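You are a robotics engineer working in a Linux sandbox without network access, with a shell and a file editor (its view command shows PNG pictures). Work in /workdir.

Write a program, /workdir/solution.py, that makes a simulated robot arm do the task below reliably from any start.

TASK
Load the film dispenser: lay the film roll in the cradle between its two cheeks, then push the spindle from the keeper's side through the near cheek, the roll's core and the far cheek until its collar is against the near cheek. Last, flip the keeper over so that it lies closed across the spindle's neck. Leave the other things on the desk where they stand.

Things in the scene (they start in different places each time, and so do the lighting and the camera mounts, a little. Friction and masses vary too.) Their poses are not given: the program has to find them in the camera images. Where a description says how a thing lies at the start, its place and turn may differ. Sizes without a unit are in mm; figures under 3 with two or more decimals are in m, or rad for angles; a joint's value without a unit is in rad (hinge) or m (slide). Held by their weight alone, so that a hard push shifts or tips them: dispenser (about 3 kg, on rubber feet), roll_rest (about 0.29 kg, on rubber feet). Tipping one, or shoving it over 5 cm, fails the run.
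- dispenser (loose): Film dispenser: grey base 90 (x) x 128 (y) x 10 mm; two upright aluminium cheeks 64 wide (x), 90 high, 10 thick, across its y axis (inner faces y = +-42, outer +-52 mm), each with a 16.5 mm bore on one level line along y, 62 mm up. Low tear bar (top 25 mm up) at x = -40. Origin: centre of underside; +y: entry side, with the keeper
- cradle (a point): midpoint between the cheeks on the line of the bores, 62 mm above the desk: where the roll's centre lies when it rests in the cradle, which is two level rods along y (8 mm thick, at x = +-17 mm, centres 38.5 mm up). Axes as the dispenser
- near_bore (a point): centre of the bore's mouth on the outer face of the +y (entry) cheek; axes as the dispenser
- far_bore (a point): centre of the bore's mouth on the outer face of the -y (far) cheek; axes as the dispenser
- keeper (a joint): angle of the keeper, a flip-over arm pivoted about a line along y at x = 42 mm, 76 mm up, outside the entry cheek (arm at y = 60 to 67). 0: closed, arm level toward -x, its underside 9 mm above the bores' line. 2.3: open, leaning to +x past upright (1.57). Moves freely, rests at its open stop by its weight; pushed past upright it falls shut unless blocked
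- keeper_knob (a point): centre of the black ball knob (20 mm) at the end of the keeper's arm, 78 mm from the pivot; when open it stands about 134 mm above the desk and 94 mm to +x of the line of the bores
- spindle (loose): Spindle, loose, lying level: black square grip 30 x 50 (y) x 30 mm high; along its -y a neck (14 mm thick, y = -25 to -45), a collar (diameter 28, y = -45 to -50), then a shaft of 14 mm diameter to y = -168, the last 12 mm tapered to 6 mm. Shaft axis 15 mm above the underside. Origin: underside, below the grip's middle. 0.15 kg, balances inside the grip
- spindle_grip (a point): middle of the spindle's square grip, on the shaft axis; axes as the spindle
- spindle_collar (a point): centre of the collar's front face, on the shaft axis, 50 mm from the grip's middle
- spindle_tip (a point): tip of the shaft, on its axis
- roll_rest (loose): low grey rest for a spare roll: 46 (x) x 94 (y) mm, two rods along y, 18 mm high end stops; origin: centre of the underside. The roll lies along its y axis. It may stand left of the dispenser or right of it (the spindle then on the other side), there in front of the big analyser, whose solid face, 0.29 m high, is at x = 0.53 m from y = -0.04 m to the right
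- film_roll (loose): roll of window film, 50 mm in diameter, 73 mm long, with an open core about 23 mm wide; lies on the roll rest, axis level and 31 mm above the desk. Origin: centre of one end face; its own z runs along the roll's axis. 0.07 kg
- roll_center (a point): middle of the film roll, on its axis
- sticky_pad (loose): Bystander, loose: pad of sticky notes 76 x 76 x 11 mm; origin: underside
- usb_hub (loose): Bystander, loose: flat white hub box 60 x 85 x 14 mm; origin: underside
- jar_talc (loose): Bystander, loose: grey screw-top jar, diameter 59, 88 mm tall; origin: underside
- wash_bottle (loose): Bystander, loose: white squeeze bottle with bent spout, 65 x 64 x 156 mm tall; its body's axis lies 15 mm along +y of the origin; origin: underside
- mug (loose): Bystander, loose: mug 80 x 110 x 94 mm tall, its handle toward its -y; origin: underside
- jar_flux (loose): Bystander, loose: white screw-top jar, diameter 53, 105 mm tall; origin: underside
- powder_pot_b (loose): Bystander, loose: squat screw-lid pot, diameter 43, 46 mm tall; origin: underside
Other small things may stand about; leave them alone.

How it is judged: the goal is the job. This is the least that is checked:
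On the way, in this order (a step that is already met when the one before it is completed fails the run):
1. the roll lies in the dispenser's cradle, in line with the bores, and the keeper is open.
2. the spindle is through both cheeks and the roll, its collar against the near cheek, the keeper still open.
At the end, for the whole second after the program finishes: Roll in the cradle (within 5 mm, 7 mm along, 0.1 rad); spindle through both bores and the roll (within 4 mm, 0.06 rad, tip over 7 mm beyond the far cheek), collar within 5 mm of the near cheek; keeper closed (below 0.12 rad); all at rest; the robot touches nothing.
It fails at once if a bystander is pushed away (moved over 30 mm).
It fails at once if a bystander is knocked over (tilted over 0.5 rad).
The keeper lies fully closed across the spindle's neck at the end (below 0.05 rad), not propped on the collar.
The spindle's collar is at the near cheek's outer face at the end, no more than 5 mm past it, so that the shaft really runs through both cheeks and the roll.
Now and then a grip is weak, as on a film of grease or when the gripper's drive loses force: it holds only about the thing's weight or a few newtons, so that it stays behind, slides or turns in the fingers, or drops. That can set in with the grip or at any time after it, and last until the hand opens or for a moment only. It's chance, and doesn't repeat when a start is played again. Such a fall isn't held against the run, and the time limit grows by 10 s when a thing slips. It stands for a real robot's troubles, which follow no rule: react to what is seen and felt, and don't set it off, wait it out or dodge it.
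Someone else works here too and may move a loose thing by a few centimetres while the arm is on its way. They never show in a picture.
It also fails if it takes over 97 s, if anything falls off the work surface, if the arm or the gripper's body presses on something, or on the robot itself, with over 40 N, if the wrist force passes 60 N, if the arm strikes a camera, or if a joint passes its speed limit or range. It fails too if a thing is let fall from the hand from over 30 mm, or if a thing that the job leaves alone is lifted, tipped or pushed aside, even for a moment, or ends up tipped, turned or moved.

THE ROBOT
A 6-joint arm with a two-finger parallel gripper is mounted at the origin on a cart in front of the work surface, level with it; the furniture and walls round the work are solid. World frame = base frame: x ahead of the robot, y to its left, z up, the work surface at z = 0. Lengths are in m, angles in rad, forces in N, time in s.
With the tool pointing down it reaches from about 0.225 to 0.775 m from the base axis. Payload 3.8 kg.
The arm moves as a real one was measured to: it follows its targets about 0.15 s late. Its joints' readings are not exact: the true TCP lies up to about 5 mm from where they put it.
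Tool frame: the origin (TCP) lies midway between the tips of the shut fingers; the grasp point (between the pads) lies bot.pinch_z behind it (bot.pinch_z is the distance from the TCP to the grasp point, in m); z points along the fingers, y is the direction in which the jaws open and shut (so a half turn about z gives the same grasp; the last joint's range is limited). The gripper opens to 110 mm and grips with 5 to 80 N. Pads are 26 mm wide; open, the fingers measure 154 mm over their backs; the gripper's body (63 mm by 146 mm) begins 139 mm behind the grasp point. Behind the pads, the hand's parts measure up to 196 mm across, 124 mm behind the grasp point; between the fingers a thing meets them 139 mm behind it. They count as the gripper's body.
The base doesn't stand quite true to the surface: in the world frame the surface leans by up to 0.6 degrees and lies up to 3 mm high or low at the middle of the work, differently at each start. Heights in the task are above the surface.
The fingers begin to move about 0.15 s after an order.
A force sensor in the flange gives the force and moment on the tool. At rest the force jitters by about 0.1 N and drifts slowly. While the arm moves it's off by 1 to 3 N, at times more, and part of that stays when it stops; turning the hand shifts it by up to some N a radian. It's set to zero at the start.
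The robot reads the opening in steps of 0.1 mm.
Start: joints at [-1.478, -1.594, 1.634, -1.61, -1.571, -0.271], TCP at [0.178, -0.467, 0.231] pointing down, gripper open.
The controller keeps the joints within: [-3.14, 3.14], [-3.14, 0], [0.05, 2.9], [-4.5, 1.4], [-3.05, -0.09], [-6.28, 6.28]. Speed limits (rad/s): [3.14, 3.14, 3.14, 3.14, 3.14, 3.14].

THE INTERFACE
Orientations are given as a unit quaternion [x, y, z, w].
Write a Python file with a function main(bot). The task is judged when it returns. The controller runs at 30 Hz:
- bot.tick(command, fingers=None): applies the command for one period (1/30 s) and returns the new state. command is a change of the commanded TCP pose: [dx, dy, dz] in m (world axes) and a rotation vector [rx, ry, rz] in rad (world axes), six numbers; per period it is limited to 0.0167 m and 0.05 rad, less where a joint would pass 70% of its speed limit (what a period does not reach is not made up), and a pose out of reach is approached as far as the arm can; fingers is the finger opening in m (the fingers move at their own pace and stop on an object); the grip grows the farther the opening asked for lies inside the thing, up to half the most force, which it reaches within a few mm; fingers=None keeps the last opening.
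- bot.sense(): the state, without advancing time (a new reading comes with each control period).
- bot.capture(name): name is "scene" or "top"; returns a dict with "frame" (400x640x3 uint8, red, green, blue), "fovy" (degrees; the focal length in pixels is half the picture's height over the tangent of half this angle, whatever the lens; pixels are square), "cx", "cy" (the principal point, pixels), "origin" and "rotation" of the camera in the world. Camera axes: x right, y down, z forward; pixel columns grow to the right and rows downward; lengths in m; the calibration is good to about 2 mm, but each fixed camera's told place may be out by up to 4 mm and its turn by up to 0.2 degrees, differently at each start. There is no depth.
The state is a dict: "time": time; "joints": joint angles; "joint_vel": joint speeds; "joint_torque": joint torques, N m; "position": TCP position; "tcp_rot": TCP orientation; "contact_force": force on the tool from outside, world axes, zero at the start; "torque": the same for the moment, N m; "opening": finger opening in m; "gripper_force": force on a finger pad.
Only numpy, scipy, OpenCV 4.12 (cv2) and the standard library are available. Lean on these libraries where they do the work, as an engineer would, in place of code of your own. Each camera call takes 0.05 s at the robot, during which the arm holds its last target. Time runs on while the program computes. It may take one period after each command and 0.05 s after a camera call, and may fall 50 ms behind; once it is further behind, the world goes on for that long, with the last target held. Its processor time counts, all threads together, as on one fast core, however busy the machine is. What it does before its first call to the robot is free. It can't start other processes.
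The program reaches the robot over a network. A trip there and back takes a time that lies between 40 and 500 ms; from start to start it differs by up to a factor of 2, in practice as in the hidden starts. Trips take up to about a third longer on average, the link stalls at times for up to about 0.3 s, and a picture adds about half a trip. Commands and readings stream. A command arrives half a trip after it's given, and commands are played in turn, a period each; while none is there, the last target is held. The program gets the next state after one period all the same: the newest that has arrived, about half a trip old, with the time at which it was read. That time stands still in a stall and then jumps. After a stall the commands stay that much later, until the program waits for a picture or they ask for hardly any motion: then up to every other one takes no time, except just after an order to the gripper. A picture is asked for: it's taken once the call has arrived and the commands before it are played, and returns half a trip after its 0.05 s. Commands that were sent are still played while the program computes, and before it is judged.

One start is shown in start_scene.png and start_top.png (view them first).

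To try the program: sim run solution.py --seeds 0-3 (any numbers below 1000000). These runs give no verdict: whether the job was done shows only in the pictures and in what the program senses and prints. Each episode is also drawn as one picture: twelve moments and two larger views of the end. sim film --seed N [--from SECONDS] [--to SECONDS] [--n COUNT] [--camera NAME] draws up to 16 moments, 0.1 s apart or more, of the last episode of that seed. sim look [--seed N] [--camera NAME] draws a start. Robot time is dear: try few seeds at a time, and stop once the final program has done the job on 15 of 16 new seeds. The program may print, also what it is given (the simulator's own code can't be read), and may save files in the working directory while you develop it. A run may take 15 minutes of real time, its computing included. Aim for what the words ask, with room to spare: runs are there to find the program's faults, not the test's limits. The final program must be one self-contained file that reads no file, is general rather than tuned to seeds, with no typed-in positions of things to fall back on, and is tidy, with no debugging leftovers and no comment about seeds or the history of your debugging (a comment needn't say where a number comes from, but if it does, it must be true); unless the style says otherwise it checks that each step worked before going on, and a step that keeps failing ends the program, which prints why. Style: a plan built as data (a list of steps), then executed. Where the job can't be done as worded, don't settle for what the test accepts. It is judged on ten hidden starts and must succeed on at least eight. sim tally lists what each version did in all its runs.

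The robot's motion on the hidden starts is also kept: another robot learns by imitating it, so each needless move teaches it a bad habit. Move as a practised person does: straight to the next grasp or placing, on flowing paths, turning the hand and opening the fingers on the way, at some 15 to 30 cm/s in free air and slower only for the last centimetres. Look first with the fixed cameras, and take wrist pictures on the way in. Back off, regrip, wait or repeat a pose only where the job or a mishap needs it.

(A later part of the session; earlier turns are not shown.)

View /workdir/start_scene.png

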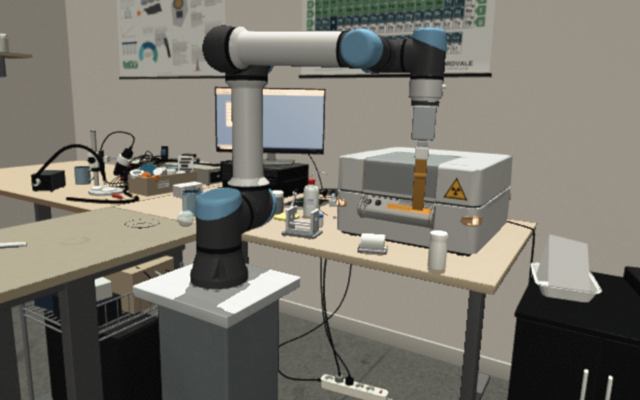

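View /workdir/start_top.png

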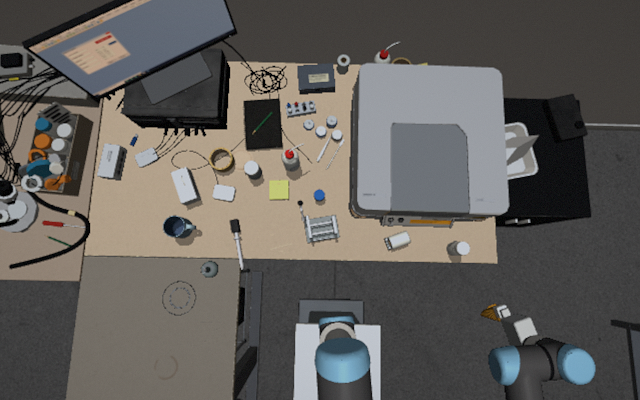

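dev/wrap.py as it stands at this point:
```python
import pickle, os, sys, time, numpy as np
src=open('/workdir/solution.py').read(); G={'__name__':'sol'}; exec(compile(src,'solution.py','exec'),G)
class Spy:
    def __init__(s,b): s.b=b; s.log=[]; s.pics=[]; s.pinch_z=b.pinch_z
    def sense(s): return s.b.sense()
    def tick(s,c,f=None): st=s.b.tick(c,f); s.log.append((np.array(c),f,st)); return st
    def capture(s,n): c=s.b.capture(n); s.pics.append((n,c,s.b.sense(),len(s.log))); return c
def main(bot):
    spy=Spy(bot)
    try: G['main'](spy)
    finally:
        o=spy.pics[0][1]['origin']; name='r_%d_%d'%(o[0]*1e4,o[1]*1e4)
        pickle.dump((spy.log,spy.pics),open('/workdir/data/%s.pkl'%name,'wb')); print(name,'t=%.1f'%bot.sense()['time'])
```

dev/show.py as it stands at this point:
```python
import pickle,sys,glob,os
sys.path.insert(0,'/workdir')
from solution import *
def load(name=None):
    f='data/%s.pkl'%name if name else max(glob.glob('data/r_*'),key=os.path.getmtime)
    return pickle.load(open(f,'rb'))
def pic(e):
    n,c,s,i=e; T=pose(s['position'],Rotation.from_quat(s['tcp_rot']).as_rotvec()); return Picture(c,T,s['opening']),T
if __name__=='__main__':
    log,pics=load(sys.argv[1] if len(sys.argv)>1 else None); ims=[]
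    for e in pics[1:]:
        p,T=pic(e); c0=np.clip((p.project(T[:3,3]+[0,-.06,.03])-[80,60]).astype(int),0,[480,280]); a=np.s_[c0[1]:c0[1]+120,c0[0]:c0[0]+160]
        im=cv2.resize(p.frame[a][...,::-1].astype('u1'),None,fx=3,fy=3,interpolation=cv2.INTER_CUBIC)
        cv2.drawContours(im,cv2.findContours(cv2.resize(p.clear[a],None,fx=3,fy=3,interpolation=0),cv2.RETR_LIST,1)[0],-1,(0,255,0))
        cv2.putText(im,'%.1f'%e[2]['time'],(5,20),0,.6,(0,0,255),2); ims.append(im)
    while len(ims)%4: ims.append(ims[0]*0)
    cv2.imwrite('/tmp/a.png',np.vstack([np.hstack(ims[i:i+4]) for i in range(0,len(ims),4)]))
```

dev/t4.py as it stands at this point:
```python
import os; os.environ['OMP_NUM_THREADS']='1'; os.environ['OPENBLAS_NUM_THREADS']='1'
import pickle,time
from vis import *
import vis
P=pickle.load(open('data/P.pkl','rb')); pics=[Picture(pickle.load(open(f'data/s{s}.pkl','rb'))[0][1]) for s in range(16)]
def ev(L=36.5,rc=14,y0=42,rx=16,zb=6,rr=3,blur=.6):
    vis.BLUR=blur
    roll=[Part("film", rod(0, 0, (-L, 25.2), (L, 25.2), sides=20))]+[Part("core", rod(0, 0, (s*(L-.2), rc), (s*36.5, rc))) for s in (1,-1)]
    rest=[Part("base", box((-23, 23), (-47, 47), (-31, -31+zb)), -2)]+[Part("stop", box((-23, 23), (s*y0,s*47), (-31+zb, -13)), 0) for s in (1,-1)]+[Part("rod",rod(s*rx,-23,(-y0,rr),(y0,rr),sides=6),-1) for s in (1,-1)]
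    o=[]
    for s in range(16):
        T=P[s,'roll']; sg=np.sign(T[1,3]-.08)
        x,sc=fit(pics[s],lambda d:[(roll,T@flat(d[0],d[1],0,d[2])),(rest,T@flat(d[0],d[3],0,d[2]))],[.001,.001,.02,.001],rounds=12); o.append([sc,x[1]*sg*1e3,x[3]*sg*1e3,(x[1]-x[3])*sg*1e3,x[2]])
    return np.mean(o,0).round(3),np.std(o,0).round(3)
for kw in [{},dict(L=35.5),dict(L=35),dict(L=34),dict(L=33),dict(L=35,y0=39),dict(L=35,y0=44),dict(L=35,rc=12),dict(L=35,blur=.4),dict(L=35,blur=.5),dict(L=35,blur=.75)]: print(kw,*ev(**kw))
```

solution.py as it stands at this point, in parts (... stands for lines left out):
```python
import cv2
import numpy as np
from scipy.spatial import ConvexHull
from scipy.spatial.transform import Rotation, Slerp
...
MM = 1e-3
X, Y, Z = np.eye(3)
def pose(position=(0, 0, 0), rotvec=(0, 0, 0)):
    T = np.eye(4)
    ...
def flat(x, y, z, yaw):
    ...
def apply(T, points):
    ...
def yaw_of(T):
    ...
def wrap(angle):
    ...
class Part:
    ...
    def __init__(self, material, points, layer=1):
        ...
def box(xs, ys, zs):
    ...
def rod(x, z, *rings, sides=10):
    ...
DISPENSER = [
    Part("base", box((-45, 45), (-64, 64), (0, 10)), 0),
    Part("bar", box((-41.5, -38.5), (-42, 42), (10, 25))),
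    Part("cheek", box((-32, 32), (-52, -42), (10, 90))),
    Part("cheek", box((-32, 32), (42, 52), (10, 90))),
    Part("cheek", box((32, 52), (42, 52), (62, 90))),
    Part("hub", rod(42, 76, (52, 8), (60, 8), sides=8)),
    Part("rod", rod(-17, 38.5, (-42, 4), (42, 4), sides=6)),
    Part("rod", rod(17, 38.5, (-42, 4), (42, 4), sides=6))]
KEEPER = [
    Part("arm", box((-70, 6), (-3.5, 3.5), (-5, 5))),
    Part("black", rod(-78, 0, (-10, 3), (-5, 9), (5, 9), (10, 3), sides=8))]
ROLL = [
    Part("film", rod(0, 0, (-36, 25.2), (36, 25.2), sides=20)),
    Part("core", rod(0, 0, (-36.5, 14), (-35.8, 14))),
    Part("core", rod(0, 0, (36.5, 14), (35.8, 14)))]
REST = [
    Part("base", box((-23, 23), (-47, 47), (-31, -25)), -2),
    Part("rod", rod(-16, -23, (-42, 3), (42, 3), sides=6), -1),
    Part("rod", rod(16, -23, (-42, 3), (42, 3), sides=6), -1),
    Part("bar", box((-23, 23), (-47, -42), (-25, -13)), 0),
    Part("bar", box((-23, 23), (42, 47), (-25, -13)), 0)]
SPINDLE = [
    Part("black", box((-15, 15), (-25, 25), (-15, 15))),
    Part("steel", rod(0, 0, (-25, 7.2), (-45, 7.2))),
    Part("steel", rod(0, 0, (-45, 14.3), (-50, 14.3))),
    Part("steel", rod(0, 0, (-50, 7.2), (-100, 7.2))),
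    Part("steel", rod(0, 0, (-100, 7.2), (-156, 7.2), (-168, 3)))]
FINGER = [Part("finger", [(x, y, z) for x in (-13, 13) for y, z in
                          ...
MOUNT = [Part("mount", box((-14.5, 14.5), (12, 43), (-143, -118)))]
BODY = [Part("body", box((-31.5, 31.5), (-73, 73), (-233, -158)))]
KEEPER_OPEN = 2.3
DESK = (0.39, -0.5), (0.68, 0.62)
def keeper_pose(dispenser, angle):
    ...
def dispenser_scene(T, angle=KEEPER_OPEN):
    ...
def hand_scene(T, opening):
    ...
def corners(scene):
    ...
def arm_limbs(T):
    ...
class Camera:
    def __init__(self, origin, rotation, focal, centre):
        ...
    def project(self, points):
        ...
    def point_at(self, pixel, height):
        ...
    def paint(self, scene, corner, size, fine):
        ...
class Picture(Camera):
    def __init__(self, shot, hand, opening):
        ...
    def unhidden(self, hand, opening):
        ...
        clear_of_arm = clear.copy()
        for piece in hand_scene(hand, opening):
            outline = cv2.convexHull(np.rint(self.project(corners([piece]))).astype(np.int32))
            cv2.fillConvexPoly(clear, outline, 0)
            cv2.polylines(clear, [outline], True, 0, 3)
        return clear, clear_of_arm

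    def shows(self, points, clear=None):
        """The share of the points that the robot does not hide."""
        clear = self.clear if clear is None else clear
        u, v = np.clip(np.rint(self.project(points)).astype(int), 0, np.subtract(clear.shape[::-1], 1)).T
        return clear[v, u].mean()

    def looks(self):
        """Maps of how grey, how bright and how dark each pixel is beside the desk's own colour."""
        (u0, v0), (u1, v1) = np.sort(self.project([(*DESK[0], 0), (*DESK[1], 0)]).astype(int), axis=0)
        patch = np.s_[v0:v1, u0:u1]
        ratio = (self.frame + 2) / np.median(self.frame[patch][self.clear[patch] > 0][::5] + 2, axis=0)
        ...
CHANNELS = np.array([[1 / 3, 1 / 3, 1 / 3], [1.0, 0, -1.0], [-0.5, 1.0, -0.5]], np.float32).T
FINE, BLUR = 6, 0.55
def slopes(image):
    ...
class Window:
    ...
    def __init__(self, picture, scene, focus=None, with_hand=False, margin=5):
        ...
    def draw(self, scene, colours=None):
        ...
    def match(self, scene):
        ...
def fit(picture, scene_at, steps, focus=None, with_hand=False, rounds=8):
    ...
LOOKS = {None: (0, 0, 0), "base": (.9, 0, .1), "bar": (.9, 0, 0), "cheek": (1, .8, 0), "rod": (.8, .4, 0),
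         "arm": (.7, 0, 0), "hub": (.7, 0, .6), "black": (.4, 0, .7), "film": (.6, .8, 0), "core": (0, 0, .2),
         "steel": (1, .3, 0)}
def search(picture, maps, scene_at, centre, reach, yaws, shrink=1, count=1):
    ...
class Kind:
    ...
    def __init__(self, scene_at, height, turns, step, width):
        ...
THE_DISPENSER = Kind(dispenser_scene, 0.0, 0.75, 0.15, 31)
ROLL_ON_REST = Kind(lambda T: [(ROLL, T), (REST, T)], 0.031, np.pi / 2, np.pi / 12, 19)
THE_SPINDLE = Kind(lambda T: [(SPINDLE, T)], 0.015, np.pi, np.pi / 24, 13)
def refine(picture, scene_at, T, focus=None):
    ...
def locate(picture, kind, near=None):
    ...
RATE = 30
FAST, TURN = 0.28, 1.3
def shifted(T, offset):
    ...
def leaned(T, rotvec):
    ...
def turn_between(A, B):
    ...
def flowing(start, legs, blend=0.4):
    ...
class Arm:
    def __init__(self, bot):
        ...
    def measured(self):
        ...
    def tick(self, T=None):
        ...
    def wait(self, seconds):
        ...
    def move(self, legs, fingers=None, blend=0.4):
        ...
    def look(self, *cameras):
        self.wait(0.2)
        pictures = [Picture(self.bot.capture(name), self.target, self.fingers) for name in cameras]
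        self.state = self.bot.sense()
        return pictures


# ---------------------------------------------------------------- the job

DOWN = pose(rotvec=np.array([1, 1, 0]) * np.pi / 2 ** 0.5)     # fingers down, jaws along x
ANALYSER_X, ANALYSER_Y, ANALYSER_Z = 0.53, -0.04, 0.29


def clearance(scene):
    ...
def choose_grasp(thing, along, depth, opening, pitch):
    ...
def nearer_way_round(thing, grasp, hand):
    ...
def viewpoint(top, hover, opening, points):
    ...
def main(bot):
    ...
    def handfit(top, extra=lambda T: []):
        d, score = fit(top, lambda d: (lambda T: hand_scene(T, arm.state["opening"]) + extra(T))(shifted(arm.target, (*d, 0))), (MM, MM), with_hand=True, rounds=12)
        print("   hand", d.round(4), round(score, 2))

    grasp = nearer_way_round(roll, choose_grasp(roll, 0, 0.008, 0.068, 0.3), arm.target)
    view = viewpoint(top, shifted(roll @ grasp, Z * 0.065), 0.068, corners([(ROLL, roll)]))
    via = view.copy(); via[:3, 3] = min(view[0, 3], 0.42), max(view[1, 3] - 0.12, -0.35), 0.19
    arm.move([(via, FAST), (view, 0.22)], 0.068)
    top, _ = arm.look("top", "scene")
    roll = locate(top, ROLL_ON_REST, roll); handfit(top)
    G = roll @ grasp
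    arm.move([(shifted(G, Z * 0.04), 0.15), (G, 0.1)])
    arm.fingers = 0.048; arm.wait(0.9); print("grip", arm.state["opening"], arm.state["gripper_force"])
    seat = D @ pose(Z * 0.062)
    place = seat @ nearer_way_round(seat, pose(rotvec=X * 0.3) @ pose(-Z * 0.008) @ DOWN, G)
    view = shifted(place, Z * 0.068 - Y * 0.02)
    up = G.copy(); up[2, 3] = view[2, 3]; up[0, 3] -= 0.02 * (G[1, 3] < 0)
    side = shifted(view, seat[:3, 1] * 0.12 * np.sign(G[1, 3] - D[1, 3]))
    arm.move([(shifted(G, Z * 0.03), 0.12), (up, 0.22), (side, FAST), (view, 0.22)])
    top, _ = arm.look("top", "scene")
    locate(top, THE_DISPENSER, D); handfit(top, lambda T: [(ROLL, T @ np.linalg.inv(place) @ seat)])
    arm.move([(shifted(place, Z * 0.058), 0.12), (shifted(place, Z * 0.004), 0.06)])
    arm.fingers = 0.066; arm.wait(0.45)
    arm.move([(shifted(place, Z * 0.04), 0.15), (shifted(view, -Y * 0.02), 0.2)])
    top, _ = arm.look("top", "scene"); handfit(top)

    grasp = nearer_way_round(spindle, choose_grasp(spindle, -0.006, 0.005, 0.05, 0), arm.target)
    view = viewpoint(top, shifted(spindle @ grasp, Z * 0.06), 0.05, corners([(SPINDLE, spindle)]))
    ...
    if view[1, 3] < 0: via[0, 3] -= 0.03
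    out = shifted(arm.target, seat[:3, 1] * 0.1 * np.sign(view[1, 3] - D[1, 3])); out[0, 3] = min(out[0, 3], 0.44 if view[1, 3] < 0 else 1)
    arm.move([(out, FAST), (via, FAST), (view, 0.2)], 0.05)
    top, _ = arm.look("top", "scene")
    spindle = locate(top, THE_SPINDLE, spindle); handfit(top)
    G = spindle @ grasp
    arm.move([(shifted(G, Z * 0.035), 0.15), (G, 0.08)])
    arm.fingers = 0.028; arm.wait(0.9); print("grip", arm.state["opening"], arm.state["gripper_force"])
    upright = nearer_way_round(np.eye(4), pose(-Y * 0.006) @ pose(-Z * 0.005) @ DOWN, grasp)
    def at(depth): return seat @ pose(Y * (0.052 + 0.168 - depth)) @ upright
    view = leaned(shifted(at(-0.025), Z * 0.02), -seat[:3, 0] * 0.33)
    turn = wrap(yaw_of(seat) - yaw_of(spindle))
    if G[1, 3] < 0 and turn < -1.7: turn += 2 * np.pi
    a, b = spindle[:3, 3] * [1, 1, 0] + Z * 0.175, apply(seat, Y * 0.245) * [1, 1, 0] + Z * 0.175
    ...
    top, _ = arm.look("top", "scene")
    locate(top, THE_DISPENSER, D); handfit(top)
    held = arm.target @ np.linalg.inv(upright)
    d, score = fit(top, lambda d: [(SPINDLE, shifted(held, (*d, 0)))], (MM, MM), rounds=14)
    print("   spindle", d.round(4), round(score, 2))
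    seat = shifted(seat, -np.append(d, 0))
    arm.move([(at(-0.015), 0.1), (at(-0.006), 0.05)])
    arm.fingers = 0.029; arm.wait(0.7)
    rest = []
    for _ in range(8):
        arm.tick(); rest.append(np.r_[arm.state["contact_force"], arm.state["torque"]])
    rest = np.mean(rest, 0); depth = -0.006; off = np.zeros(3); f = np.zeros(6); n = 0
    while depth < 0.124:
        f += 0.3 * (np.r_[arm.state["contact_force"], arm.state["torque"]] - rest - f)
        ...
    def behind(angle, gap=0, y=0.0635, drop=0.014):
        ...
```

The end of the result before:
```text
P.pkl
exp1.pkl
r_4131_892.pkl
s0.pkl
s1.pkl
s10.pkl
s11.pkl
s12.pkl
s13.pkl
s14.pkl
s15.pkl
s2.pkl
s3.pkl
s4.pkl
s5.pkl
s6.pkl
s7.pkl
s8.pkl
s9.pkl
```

```bash
cd /workdir; python3 - <<'E'
s=open('dev/rest.py').read()
s=s.replace('''    print("grip", arm.state["opening"], arm.state["gripper_force"])
    top, _''','''    for f in (0.03,0.029,0.027,0.025,0.022,0.018,0.027):
        arm.fingers = f; arm.wait(0.8); print("grip", f, arm.state["opening"], arm.state["gripper_force"])
    top, _''').replace("arm.fingers = 0.029; arm.wait(0.7)","arm.wait(0.7)")
s=s.replace('''    arm.move([(shifted(place, Z * 0.058)''','''    for f in (0.046,0.043,0.047):
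        arm.fingers = f; arm.wait(0.8); print("grip", f, arm.state["opening"], arm.state["gripper_force"])
    arm.move([(shifted(place, Z * 0.058)''')
open('dev/rest.py','w').write(s)
E
cat dev/vis.py dev/rest.py > solution.py; sim run dev/wrap.py --seeds 4; python3 dev/show.py
```

View /tmp/a.png

```text
seed 4: stopped at 7.22 s: the arm or the gripper's body pressed on something with over 40 N (gripper body/arm wrist3 on bench_analyser_c5) (7.22 s, 0.68 s of it while the program computed)
  peaks (forces smoothed over 0.04 s; joint_speed as a share of its limit): {'wrist_N': 62.62, 'joint_speed': 0.28}
  printed:
       located [0.5408 0.1739 0.    ] -0.208 0.86 0.37 1.0
       located [ 0.4344 -0.0282  0.031 ] -0.053 0.96 0.5 1.0
       located [0.455  0.2641 0.015 ] 3.038 0.9 0.61 1.0
       grasp 0.29999999999999993 -1.1102230246251565e-16
       view 0.1 0.015
       located [ 0.4351 -0.0283  0.031 ] -0.037 0.95 0.47 0.984375
       hand [-0.0074 -0.0022] 0.28
    grip 0.048106 6.80684538645437
seed 4 drawn, picture: /workdir/pics/film_19_4.png
1 run
```

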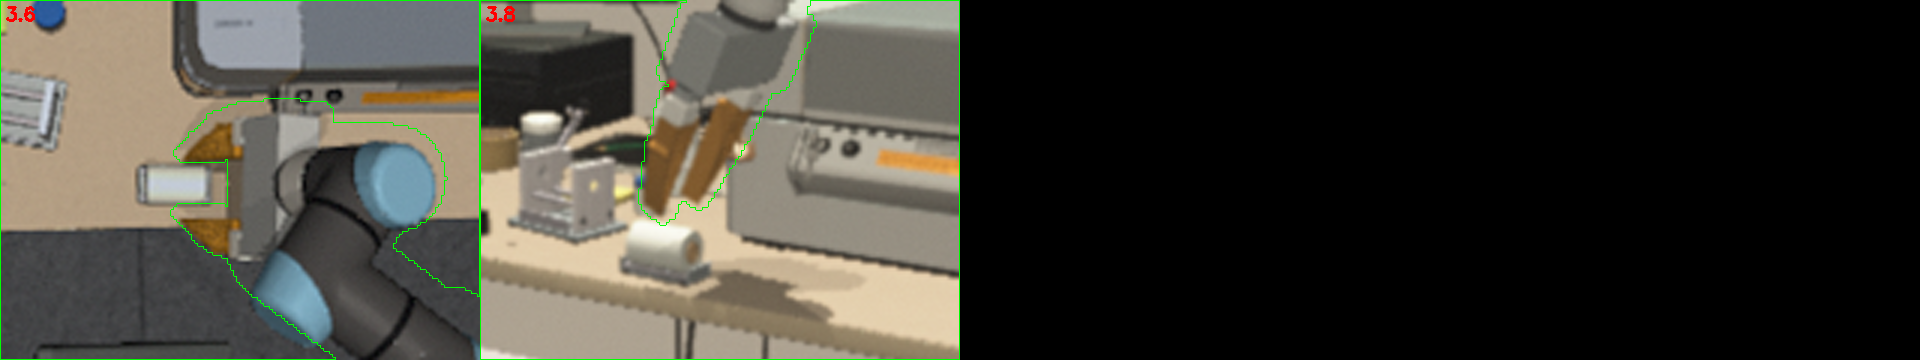

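```bash
cd /workdir; python3 - <<'E'
import sys; sys.path.insert(0,'dev')
from show import *
for n in ('r_4131_892',None):
    log,pics=load(n)
    for c,f,s in log[-4:]:
        T=pose(s['position'],Rotation.from_quat(s['tcp_rot']).as_rotvec()); P=corners([(BODY,T)]); print(np.round(s['contact_force'],1),round(clearance(hand_scene(T,.05)),4),P[np.argmin(np.maximum.reduce([.53-P[:,0],P[:,1]+.04,P[:,2]-.29]))].round(3), round(s['time'],2))
    T=pose(log[0][2]['position'],Rotation.from_quat(log[0][2]['tcp_rot']).as_rotvec())
    print([ (round(s['time'],2),round(s['opening']*1e3,1),round(s['gripper_force'],1)) for c,f,s in log if f==.048][:30:2])
E
python3 - <<'E'
s=open('/workdir/dev/rest.py').read()
s=s[:s.index('# ---------------------------------------------------------------- the job')]
s+='''# ---------------------------------------------------------------- keeping clear

DOWN = pose(rotvec=np.array([1, 1, 0]) * np.pi / 2 ** 0.5)     # fingers down, jaws along x
HALF_TURN = pose(rotvec=Z * np.pi)
ANALYSER = np.array([0.53, -0.04, 0.29])                       # its front, left, top corner


def from_analyser(points):
    outside = (np.asarray(points) - ANALYSER) * (-1, 1, 1)
    return np.linalg.norm(np.maximum(outside, 0), axis=-1) + np.minimum(outside.max(-1), 0)


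def edge_points(parts):
    """Points along the edges of the parts."""
    pairs = np.array([part.points[[a, b]] for part in parts for face in part.faces
                      for a, b in zip(face, np.roll(face, 1))])
    return np.unique(np.linspace(pairs[:, 0], pairs[:, 1], 7).reshape(-1, 3).round(4), axis=0)


JAW_EDGES, BODY_EDGES = edge_points(FINGER + MOUNT), edge_points(BODY)
SPINDLE_AXIS = np.outer(np.linspace(0.015, -0.16, 12), Y)
ROLL_AXIS = np.outer(np.linspace(-0.03, 0.03, 5), Y)


def hand_points(T, opening):
    jaw = JAW_EDGES + Y * opening / 2
    return apply(T, np.vstack([jaw, jaw * (1, -1, 1), BODY_EDGES]))


def room(T, opening, dispenser, load=None):
    """Least gap from the robot at T, and what it carries, to the analyser and the dispenser."""
    points = hand_points(T, opening)
    radii = np.zeros(len(points))
    for a, b, radius in arm_limbs(T)[:3]:
        points, radii = np.vstack([points, np.linspace(a, b, 6)]), np.append(radii, [radius + 0.005] * 6)
    if load is not None:
        points, radii = np.vstack([points, apply(T, load[0])]), np.append(radii, [load[1]] * len(load[0]))
    local = apply(np.linalg.inv(dispenser), points)
    frame = np.linalg.norm(np.maximum(abs(local - (0.005, 0.003, 0)) - (0.048, 0.064, 0.09), 0), axis=1)
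    keeper = apply(keeper_pose(np.eye(4), KEEPER_OPEN), np.outer((-0.078, -0.05, -0.025), X))
    keeper = np.linalg.norm(local[:, None] - keeper, axis=2).min(1) - 0.014
    return (np.minimum.reduce([from_analyser(points), frame, keeper]) - radii).min()


def choose_grasp(thing, along, depth, opening):
    """Hand pose in the thing's frame, as upright as the analyser allows."""
    options = [(pitch, bank) for pitch in np.arange(-7, 8) * 0.05 for bank in np.arange(-10, 11) * 0.05]
    for pitch, bank in sorted(options, key=lambda o: abs(o[0]) + 2 * abs(o[1])):
        grasp = pose(Y * along, Y * bank) @ pose(rotvec=X * pitch) @ pose(-Z * depth) @ DOWN
        if from_analyser(hand_points(thing @ grasp, opening)).min() > 0.006:
            break
    print("   grasp", pitch, bank)
    return grasp


def nearer_way_round(thing, grasp, hand):
    return min((grasp, grasp @ HALF_TURN), key=lambda g: np.linalg.norm(turn_between(hand, thing @ g)))


def partway(A, B, turn, u):
    """The pose a share u of the way from A to B, turning by `turn` about the vertical."""
    rest = turn_between(A, pose(rotvec=-Z * turn) @ B)
    return shifted(leaned(leaned(A, rest * u), Z * turn * u), (B[:3, 3] - A[:3, 3]) * u)


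def route(start, goal, height, gap_at):
    """The most direct poses from start to goal, crossing at `height` or above, that keep clear."""
    a, b = start[:2, 1], goal[:2, 1]
    short = np.arctan2(a[0] * b[1] - a[1] * b[0], a @ b)
    distance = np.linalg.norm(goal[:2, 3] - start[:2, 3])
    ramp = min(0.3, 0.03 / max(distance, 1e-3))
    best = -1, None
    options = itertools.product((0, 0.045), (1, 0.5, 0.46, 0.43, 0.41), (short, short - 2 * np.pi * np.sign(short)), (0, 0.4))
    for rise, reach, turn, delay in sorted(options, key=lambda o: 10 * o[0] + 0.3 * abs(o[2]) + 0.3 * o[3] - 3 * min(o[1], 0.55)):
        if abs(turn) > 4.7 or abs(last_joint(start) - turn) > 9:
            continue
        poses = []
        for u in np.linspace(ramp, 1 - ramp, 5):
            T = partway(start, goal, turn, max(u - ramp - delay, 0) / (1 - ramp - delay) if delay else u)
            T[:3, 3] = start[:3, 3] + (goal[:3, 3] - start[:3, 3]) * u
            T[2, 3] = max(T[2, 3], height + rise)
            T[0, 3] = min(T[0, 3], reach + max(T[1, 3] - 0.06, 0))
            poses.append(T)
        poses.append(goal)
        gap = min(gap_at(partway(A, B, 0, u)) for A, B in zip([start] + poses, poses) for u in (0.5, 1))
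        if gap > best[0]:
            best = gap, poses
        if gap >= min(0.015, gap_at(start), gap_at(goal)) - 0.001:
            break
    print("   route", rise, reach, round(turn, 2), delay, round(best[0], 3))
    return best[1]


def last_joint(T):
    return 0


VIEWS = [(np.array([back, aside, 0]), np.array([lean, tip, 0]))
         for back in (0, -0.03, -0.06, -0.1) for aside in (0, -0.03, -0.06, -0.1, -0.14, 0.05, 0.1, 0.15)
         for lean in (0, 0.15, 0.3, 0.42, -0.2, -0.35) for tip in (0, -0.2)]


def viewpoint(top, start, hover, opening, points, share, gap_at, nearest=0):
    """The handiest pose near `hover` at which the robot leaves the points open to the top camera."""
    def effort(view):
        offset, lean = view
        return (1.5 * np.linalg.norm(offset) + np.linalg.norm(hover[:3, 3] + offset - start[:3, 3])
                + 0.2 * np.linalg.norm(lean))
    best = -1, hover
    for offset, lean in sorted(VIEWS, key=effort):
        T = shifted(leaned(hover, lean), offset)
        T[2, 3] = max(T[2, 3], min(T[2, 3] + 0.6 * np.linalg.norm(offset), 0.13))
        if T[0, 3] < min(nearest, hover[0, 3]):
            continue
        seen = top.would_show(points, T, opening)
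        if seen > best[0] and min(gap_at(T), gap_at(partway(T, hover, 0, 0.5))) >= min(0.012, gap_at(hover)):
            best = seen, T
            if seen >= share:
                break
    print("   view", offset, lean, round(best[0], 2))
    return best[1]


# ---------------------------------------------------------------- the job

def main(bot):
    arm = Arm(bot)
    top, = [Picture(bot.capture("top"), arm.target, arm.fingers)]
    D, roll, spindle = (locate(top, kind) for kind in (THE_DISPENSER, ROLL_ON_REST, THE_SPINDLE))

    def handfit(top, extra=lambda T: []):
        d, score = fit(top, lambda d: (lambda T: hand_scene(T, arm.state["opening"]) + extra(T))(shifted(arm.target, (*d, 0))), (MM, MM), with_hand=True, rounds=12)
        print("   hand", d.round(4), round(score, 2))

    def go(start, goal, height, gap, first=[], fingers=None):
        arm.move(first + [(T, FAST) for T in route(start, goal, height, gap)], fingers)

    grasp = nearer_way_round(roll, choose_grasp(roll, 0, 0.01, 0.068), arm.target)
    gap = lambda T: room(T, 0.068, D)
    view = viewpoint(top, arm.target, shifted(roll @ grasp, Z * 0.07), 0.068, corners([(ROLL, roll)]), 0.8, gap)
    go(arm.target, view, 0.13, gap, fingers=0.068)
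    top, _ = arm.look("top", "scene")
    roll = locate(top, ROLL_ON_REST, roll); handfit(top)
    G = roll @ grasp
    arm.move([(shifted(G, Z * 0.045), 0.15), (G, 0.1)])
    arm.fingers = 0.046; arm.wait(0.9); print("grip", arm.state["opening"], arm.state["gripper_force"])
    seat = D @ pose(Z * 0.062)
    in_hand = np.linalg.inv(G) @ roll
    axis = in_hand[:3, 1] @ (G[:3, :3].T @ G[:3, :3])
    pitch = np.arcsin(G[:3, 2] @ roll[:3, 1])
    place = seat @ nearer_way_round(seat, pose(rotvec=X * pitch) @ pose(-Z * 0.01) @ DOWN, G)
    gap = lambda T: room(T, 0.05, D, (apply(in_hand, ROLL_AXIS), 0.026))
    view = viewpoint(top, G, shifted(place, Z * 0.068), 0.05, corners(dispenser_scene(D)), 0.6, gap, 0.42)
    lifted = shifted(G, Z * 0.04)
    go(lifted, view, 0.125, gap, [(lifted, 0.12)])
    top, _ = arm.look("top", "scene")
    locate(top, THE_DISPENSER, D); handfit(top, lambda T: [(ROLL, T @ in_hand)])
    for f in (0.043,0.047):
        arm.fingers = f; arm.wait(0.8); print("grip", f, arm.state["opening"], arm.state["gripper_force"])
    arm.move([(shifted(place, Z * 0.068), 0.2), (shifted(place, Z * 0.05), 0.08), (shifted(place, Z * 0.004), 0.06)])
    arm.fingers = 0.066; arm.wait(0.45)

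    grasp = nearer_way_round(spindle, choose_grasp(spindle, -0.006, 0.005, 0.05), arm.target)
    gap = lambda T: room(T, 0.066, D)
    view = viewpoint(top, arm.target, shifted(spindle @ grasp, Z * 0.06), 0.05, apply(spindle, SPINDLE_AXIS[:8]), 0.85, gap)
    lifted = shifted(place, Z * 0.06)
    go(lifted, view, 0.125, gap, [(lifted, 0.15)])
    arm.fingers = 0.05
    top, _ = arm.look("top", "scene")
    spindle = locate(top, THE_SPINDLE, spindle); handfit(top)
    G = spindle @ grasp
    arm.move([(shifted(G, Z * 0.035), 0.15), (G, 0.08)])
    arm.fingers = 0.026; arm.wait(0.9); print("grip", arm.state["opening"], arm.state["gripper_force"])
    pitch = np.arcsin(G[:3, 2] @ spindle[:3, 1])
    upright = nearer_way_round(np.eye(4), pose(-Y * 0.006, X * pitch) @ pose(-Z * 0.005) @ DOWN, grasp)
    def at(depth): return seat @ pose(Y * (0.052 + 0.168 - depth)) @ upright
    view = leaned(shifted(at(-0.025), Z * 0.02), -seat[:3, 0] * (0.33 + pitch))
    gap = lambda T: room(T, 0.03, D, (apply(np.linalg.inv(upright), SPINDLE_AXIS), 0.012))
    lifted = shifted(G, Z * 0.04)
    go(lifted, view, 0.125, gap, [(lifted, 0.12)])
    for f in (0.029,0.023,0.019,0.027):
        arm.fingers = f; arm.wait(0.8); print("grip", f, arm.state["opening"], arm.state["gripper_force"])
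'''
old=open('/workdir/dev/rest.py').read()
s+=old[old.index('''    top, _ = arm.look("top", "scene")
    locate(top, THE_DISPENSER, D); handfit(top)
'''):]
open('/workdir/dev/rest.py','w').write(s)
s=open('/workdir/dev/vis.py').read()
s='import itertools\n\n'+s.replace('''    def shows(self, points, clear=None):
        """The share of the points that the robot does not hide."""
        clear = self.clear if clear is None else clear
        u, v = np.clip(np.rint(self.project(points)).astype(int), 0, np.subtract(clear.shape[::-1], 1)).T
        return clear[v, u].mean()
''','''    def shows(self, points):
        """The share of the points that the robot does not hide."""
        u, v = np.clip(np.rint(self.project(points)).astype(int), 0, np.subtract(self.clear.shape[::-1], 1)).T
        return self.clear[v, u].mean()

    def would_show(self, points, hand, opening):
        """The share of the points that would be seen with the hand at another pose."""
        limbs = arm_limbs(hand)[:4] + [(*apply(hand, [(0, -0.045, -0.195), (0, 0.045, -0.195)]), 0.042)]
        limbs += [(*apply(hand, [(0, side * (opening / 2 + 0.008), -0.01), (0, side * (opening / 2 + 0.025), -0.14)]), 0.02)
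                  for side in (-1, 1)]
        a, b, radii = map(np.array, zip(*limbs))
        balls = np.linspace(a, b, 9) - self.origin
        rays = points - self.origin
        along = balls @ (rays / np.linalg.norm(rays, axis=1)[:, None]).T
        return ((balls ** 2).sum(2)[..., None] - along ** 2 > (radii[:, None] + 0.004) ** 2).all((0, 1)).mean()
''')
open('/workdir/dev/vis.py','w').write(s)
E
cat dev/vis.py dev/rest.py > solution.py
cat > dev/fake.py <<'E'
import os; os.environ['OPENBLAS_NUM_THREADS']='1'
import sys,pickle,time; sys.path.insert(0,'/workdir')
import solution as S, numpy as np
from scipy.spatial.transform import Rotation as R
class Bot:
    def __init__(s,k):
        s.d=pickle.load(open(f'data/s{k}.pkl','rb')); s.p=np.array([.1779,-.4673,.2311]); s.r=R.from_quat([.5675,.8234,0,0]); s.o=.11; s.n=0; s.min=(1,)
    def sense(s): return dict(time=s.n/30,position=s.p,tcp_rot=s.r.as_quat(),opening=s.o,gripper_force=10,contact_force=np.zeros(3),torque=np.zeros(3))
    def tick(s,c,f=None):
        assert np.linalg.norm(c[:3])<.0167 and np.linalg.norm(c[3:])<.05,c
        s.p=s.p+c[:3]; s.r=R.from_rotvec(c[3:])*s.r; s.o=f or s.o; s.n+=1
        s.min=min(s.min,(round(S.from_analyser(S.hand_points(S.pose(s.p,s.r.as_rotvec()),s.o)).min(),4),s.n/30)); return s.sense()
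    def capture(s,n): return s.d[0 if n=='top' else 1][1]
import builtins
def pr(*a):
    if a[0] in('   grasp','   view','   route'): builtins.print(*a,end=' |')
S.print=pr
for k in range(16):
    b=Bot(k); t=time.time(); S.main(b); print('\n==',k,b.min,round(b.n/30,1))
E
python3 dev/fake.py
```

```text
[ 0.7 -1.8 -2.8] 0.0149 [ 0.517 -0.025  0.264] 10.03
[ 1.3 -1.1 -2.2] 0.0118 [ 0.518 -0.03   0.264] 10.06
[ 1.5 -1.9 -2.6] 0.0111 [ 0.519 -0.032  0.264] 10.07
[ 1.4 -1.7 -3. ] 0.0101 [ 0.52  -0.035  0.264] 10.1
[(6.81, 67.9, 0.0), (6.88, 67.9, 0.0), (6.94, 67.9, 0.0), (7.02, 67.9, 0.0), (7.08, 67.9, 0.0), (7.15, 65.0, 0.0), (7.22, 52.7, 0.0), (7.28, 49.3, 1.0), (7.35, 48.4, 5.7), (7.42, 48.2, 6.6), (7.47, 48.1, 6.8), (7.53, 48.1, 6.8), (7.62, 48.1, 6.8), (7.68, 48.1, 6.8), (7.75, 48.1, 6.8)]
[-1.2  0.9  0.1] 0.011 [ 0.52  -0.029  0.281] 7.05
[-1.2  1.  -2.2] 0.0102 [ 0.52  -0.085  0.263] 7.08
[-0.7  0.6 -2.4] 0.0042 [ 0.526 -0.082  0.263] 7.12
[-1.   0.2 -1.6] -0.0036 [ 0.534 -0.076  0.264] 7.16
[(4.99, 67.9, 0.0), (5.08, 67.9, 0.0), (5.16, 67.9, 0.0), (5.22, 67.9, 0.0), (5.28, 67.9, 0.0), (5.35, 61.2, 0.9), (5.42, 50.8, 0.4), (5.48, 48.8, 3.0), (5.56, 48.2, 6.1), (5.62, 48.2, 6.7), (5.68, 48.1, 6.8), (5.76, 48.1, 6.8), (5.82, 48.1, 6.8), (5.89, 48.1, 6.8), (5.96, 48.1, 6.8)]
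   grasp 0.0 0.0 |   view [-0.03 -0.14  0.  ] [0.15 0.   0.  ] 1.0 |   route 0 1 -0.48 0 0.044 |   view [-0.03  0.    0.  ] [0.15 0.   0.  ] 0.7 |   route 0 1 0.42 0 0.015 |   grasp -0.1 -0.15000000000000002 |   view [0.  0.1 0. ] [0 0 0] 0.88 |   route 0 0.46 -0.2 0 -0.001 |   route 0 0.46 0.2 0 0.007 |
== 0 (np.float64(-0.0014), 13.633333333333333) 37.7
   grasp 0.0 0.0 |   view [-0.1  -0.06  0.  ] [0 0 0] 1.0 |   route 0 1 -0.09 0 0.08 |   view [ 0.   -0.06  0.  ] [0 0 0] 0.72 |   route 0 1 -0.52 0 0.019 |   grasp 0.0 0.0 |   view [ 0.   -0.14  0.  ] [0.3 0.  0. ] 0.88 |   route 0 1 0.15 0 0.028 |   route 0 1 -0.15 0 0.038 |
== 1 (np.float64(0.006), 3.1) 34.7
   grasp 0.0 0.0 |   view [-0.1  -0.14  0.  ] [0 0 0] 0.8 |   route 0 1 -0.41 0 0.063 |   view [0.  0.1 0. ] [0 0 0] 0.8 |   route 0 1 -0.16 0 0.024 |   grasp 0.0 0.0 |   view [0.   0.05 0.  ] [-0.2  0.   0. ] 0.88 |   route 0 1 -0.06 0 0.008 |   route 0 0.43 0.06 0 0.014 |
== 2 (np.float64(0.0071), 14.2) 37.2
   grasp 0.0 0.0 |   view [-0.03 -0.06  0.  ] [0 0 0] 1.0 |   route 0 1 -0.41 0 0.045 |   view [ 0.   -0.06  0.  ] [0 0 0] 0.7 |   route 0 0.43 0.15 0 0.019 |   grasp 0.0 0.0 |   view [ 0.   -0.06  0.  ] [0.3 0.  0. ] 1.0 |   route 0.045 0.41 -6.03 0.4 0.008 |   route 0 1 2.87 0 0.038 |
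== 3 (np.float64(0.0146), 3.1666666666666665) 35.6
   grasp 0.0 0.0 |   view [-0.03 -0.06  0.  ] [0 0 0] 1.0 |   route 0 1 -0.42 0 0.048 |   view [-0.03 -0.06  0.  ] [0 0 0] 0.77 |   route 0 0.43 -0.16 0 0.022 |   grasp 0.0 0.0 |   view [ 0.   -0.06  0.  ] [0.15 0.   0.  ] 0.88 |   route 0 1 0.11 0 0.018 |   route 0 1 3.04 0 0.032 |
== 4 (np.float64(0.0193), 3.2) 35.6
   grasp 0.0 -0.4 |   view [-0.03 -0.06  0.  ] [0 0 0] 1.0 |   route 0 1 -0.43 0 0.038 |   view [ 0.   -0.06  0.  ] [0 0 0] 0.63 |   route 0 0.46 -0.02 0 0.02 |   grasp 0.0 0.0 |   view [-0.03  0.    0.  ] [ 0.  -0.2  0. ] 1.0 |   route 0 1 1.32 0 0.028 |   route 0 1 -1.32 0 0.038 |
== 5 (np.float64(0.0075), 3.066666666666667) 34.9
   grasp 0.0 0.0 |   view [-0.1  -0.14  0.  ] [0 0 0] 0.92 |   route 0 1 -0.75 0 0.074 |   view [0.  0.1 0. ] [0 0 0] 0.78 |   route 0 1 0.36 0 0.024 |   grasp 0.0 0.0 |   view [0 0 0] [ 0.  -0.2  0. ] 1.0 |   route 0 0.43 -0.62 0 0.029 |   route 0 1 3.75 0 -0.004 |
== 6 (np.float64(-0.0124), 18.733333333333334) 39.4
   grasp 0.0 0.0 |   view [-0.03 -0.1   0.  ] [0.15 0.   0.  ] 1.0 |   route 0 1 -0.54 0 0.053 |   view [0.  0.1 0. ] [0 0 0] 0.73 |   route 0 1 0.07 0 0.024 |   grasp -0.1 0.35000000000000003 |   view [0 0 0] [0 0 0] 0.88 |   route 0 0.46 -0.19 0 -0.001 |   route 0 1 3.34 0 -0.008 |
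== 7 (np.float64(-0.01), 17.466666666666665) 37.5
   grasp 0.0 -0.35000000000000003 |   view [-0.03 -0.03  0.  ] [0 0 0] 1.0 |   route 0 1 -0.62 0 0.039 |   view [ 0.   -0.03  0.  ] [0 0 0] 0.62 |   route 0 0.43 0.47 0 0.024 |   grasp 0.0 0.0 |   view [ 0.   -0.14  0.  ] [0.3 0.  0. ] 1.0 |   route 0 1 -0.78 0 0.028 |   route 0 1 0.8 0 0.038 |
== 8 (np.float64(0.0087), 2.7333333333333334) 34.7
   grasp 0.0 0.0 |   view [-0.1  -0.14  0.  ] [0 0 0] 0.8 |   route 0 1 -0.75 0 0.074 |   view [-0.03  0.1   0.  ] [0 0 0] 0.88 |   route 0 1 0.6 0 0.024 |   grasp 0.0 0.0 |   view [0.   0.15 0.  ] [0 0 0] 1.0 |   route 0 1 -0.64 0 0.028 |   route 0 1 0.16 0 0.033 |
== 9 (np.float64(0.0327), 13.733333333333333) 38.2
   grasp 0.0 0.0 |   view [-0.03 -0.14  0.  ] [0.15 0.   0.  ] 1.0 |   route 0 1 -0.38 0 0.054 |   view [0.  0.1 0. ] [0 0 0] 0.77 |   route 0 1 -0.1 0 0.024 |   grasp 0.0 0.0 |   view [0 0 0] [0.15 0.   0.  ] 1.0 |   route 0 0.43 0.13 0 0.024 |   route 0 0.43 3.01 0 0.017 |
== 10 (np.float64(-0.001), 37.96666666666667) 38.6
   grasp 0.0 -0.35000000000000003 |   view [ 0.   -0.03  0.  ] [0 0 0] 0.91 |   route 0 1 -0.25 0 0.006 |   view [ 0.   -0.03  0.  ] [0 0 0] 0.63 |   route 0 0.46 -0.36 0 0.019 |   grasp 0.0 0.0 |   view [ 0.   -0.14  0.  ] [0.15 0.   0.  ] 1.0 |   route 0 1 -1.13 0 0.028 |   route 0 1 1.13 0 0.038 |
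== 11 (np.float64(0.0054), 2.7) 34.9
   grasp 0.0 0.0 |   view [-0.03 -0.14  0.  ] [0.15 0.   0.  ] 1.0 |   route 0 1 -0.67 0 0.053 |   view [0.  0.1 0. ] [0 0 0] 0.67 |   route 0 1 0.16 0 0.024 |   grasp 0.25 0.1 |   view [0 0 0] [0.15 0.   0.  ] 0.88 |   route 0 0.43 0.79 0 0.003 |   route 0 0.46 2.34 0 0.013 |
== 12 (np.float64(-0.0099), 19.266666666666666) 39.5
   grasp 0.0 -0.4 |   view [-0.03 -0.03  0.  ] [0 0 0] 0.96 |   route 0 1 -0.7 0 0.037 |   view [ 0.   -0.06  0.  ] [0 0 0] 0.63 |   route 0 0.46 0.24 0 0.016 |   grasp 0.0 0.0 |   view [ 0.  -0.1  0. ] [0.3 0.  0. ] 1.0 |   route 0 1 -0.75 0 0.027 |   route 0 1 0.77 0 0.038 |
== 13 (np.float64(0.007), 2.8333333333333335) 34.5
   grasp 0.0 0.0 |   view [-0.03 -0.14  0.  ] [0.15 0.   0.  ] 0.99 |   route 0 1 -0.25 0 0.065 |   view [-0.03  0.1   0.  ] [0 0 0] 0.85 |   route 0 1 0.15 0 0.025 |   grasp 0.0 0.1 |   view [0 0 0] [0.15 0.   0.  ] 1.0 |   route 0 0.43 -0.29 0 0.002 |   route 0 1 3.41 0.4 0.01 |
== 14 (np.float64(0.0019), 14.766666666666667) 40.0
   grasp 0.0 -0.1 |   view [-0.03 -0.06  0.  ] [0 0 0] 1.0 |   route 0 1 -0.32 0 0.04 |   view [-0.03 -0.03  0.  ] [0 0 0] 0.61 |   route 0 0.43 -0.27 0 0.023 |   grasp 0.0 0.0 |   view [-0.06 -0.14  0.  ] [0 0 0] 0.88 |   route 0 1 1.14 0 0.014 |   route 0 1 2.01 0 0.038 |
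== 15 (np.float64(0.0101), 2.9) 35.7
```

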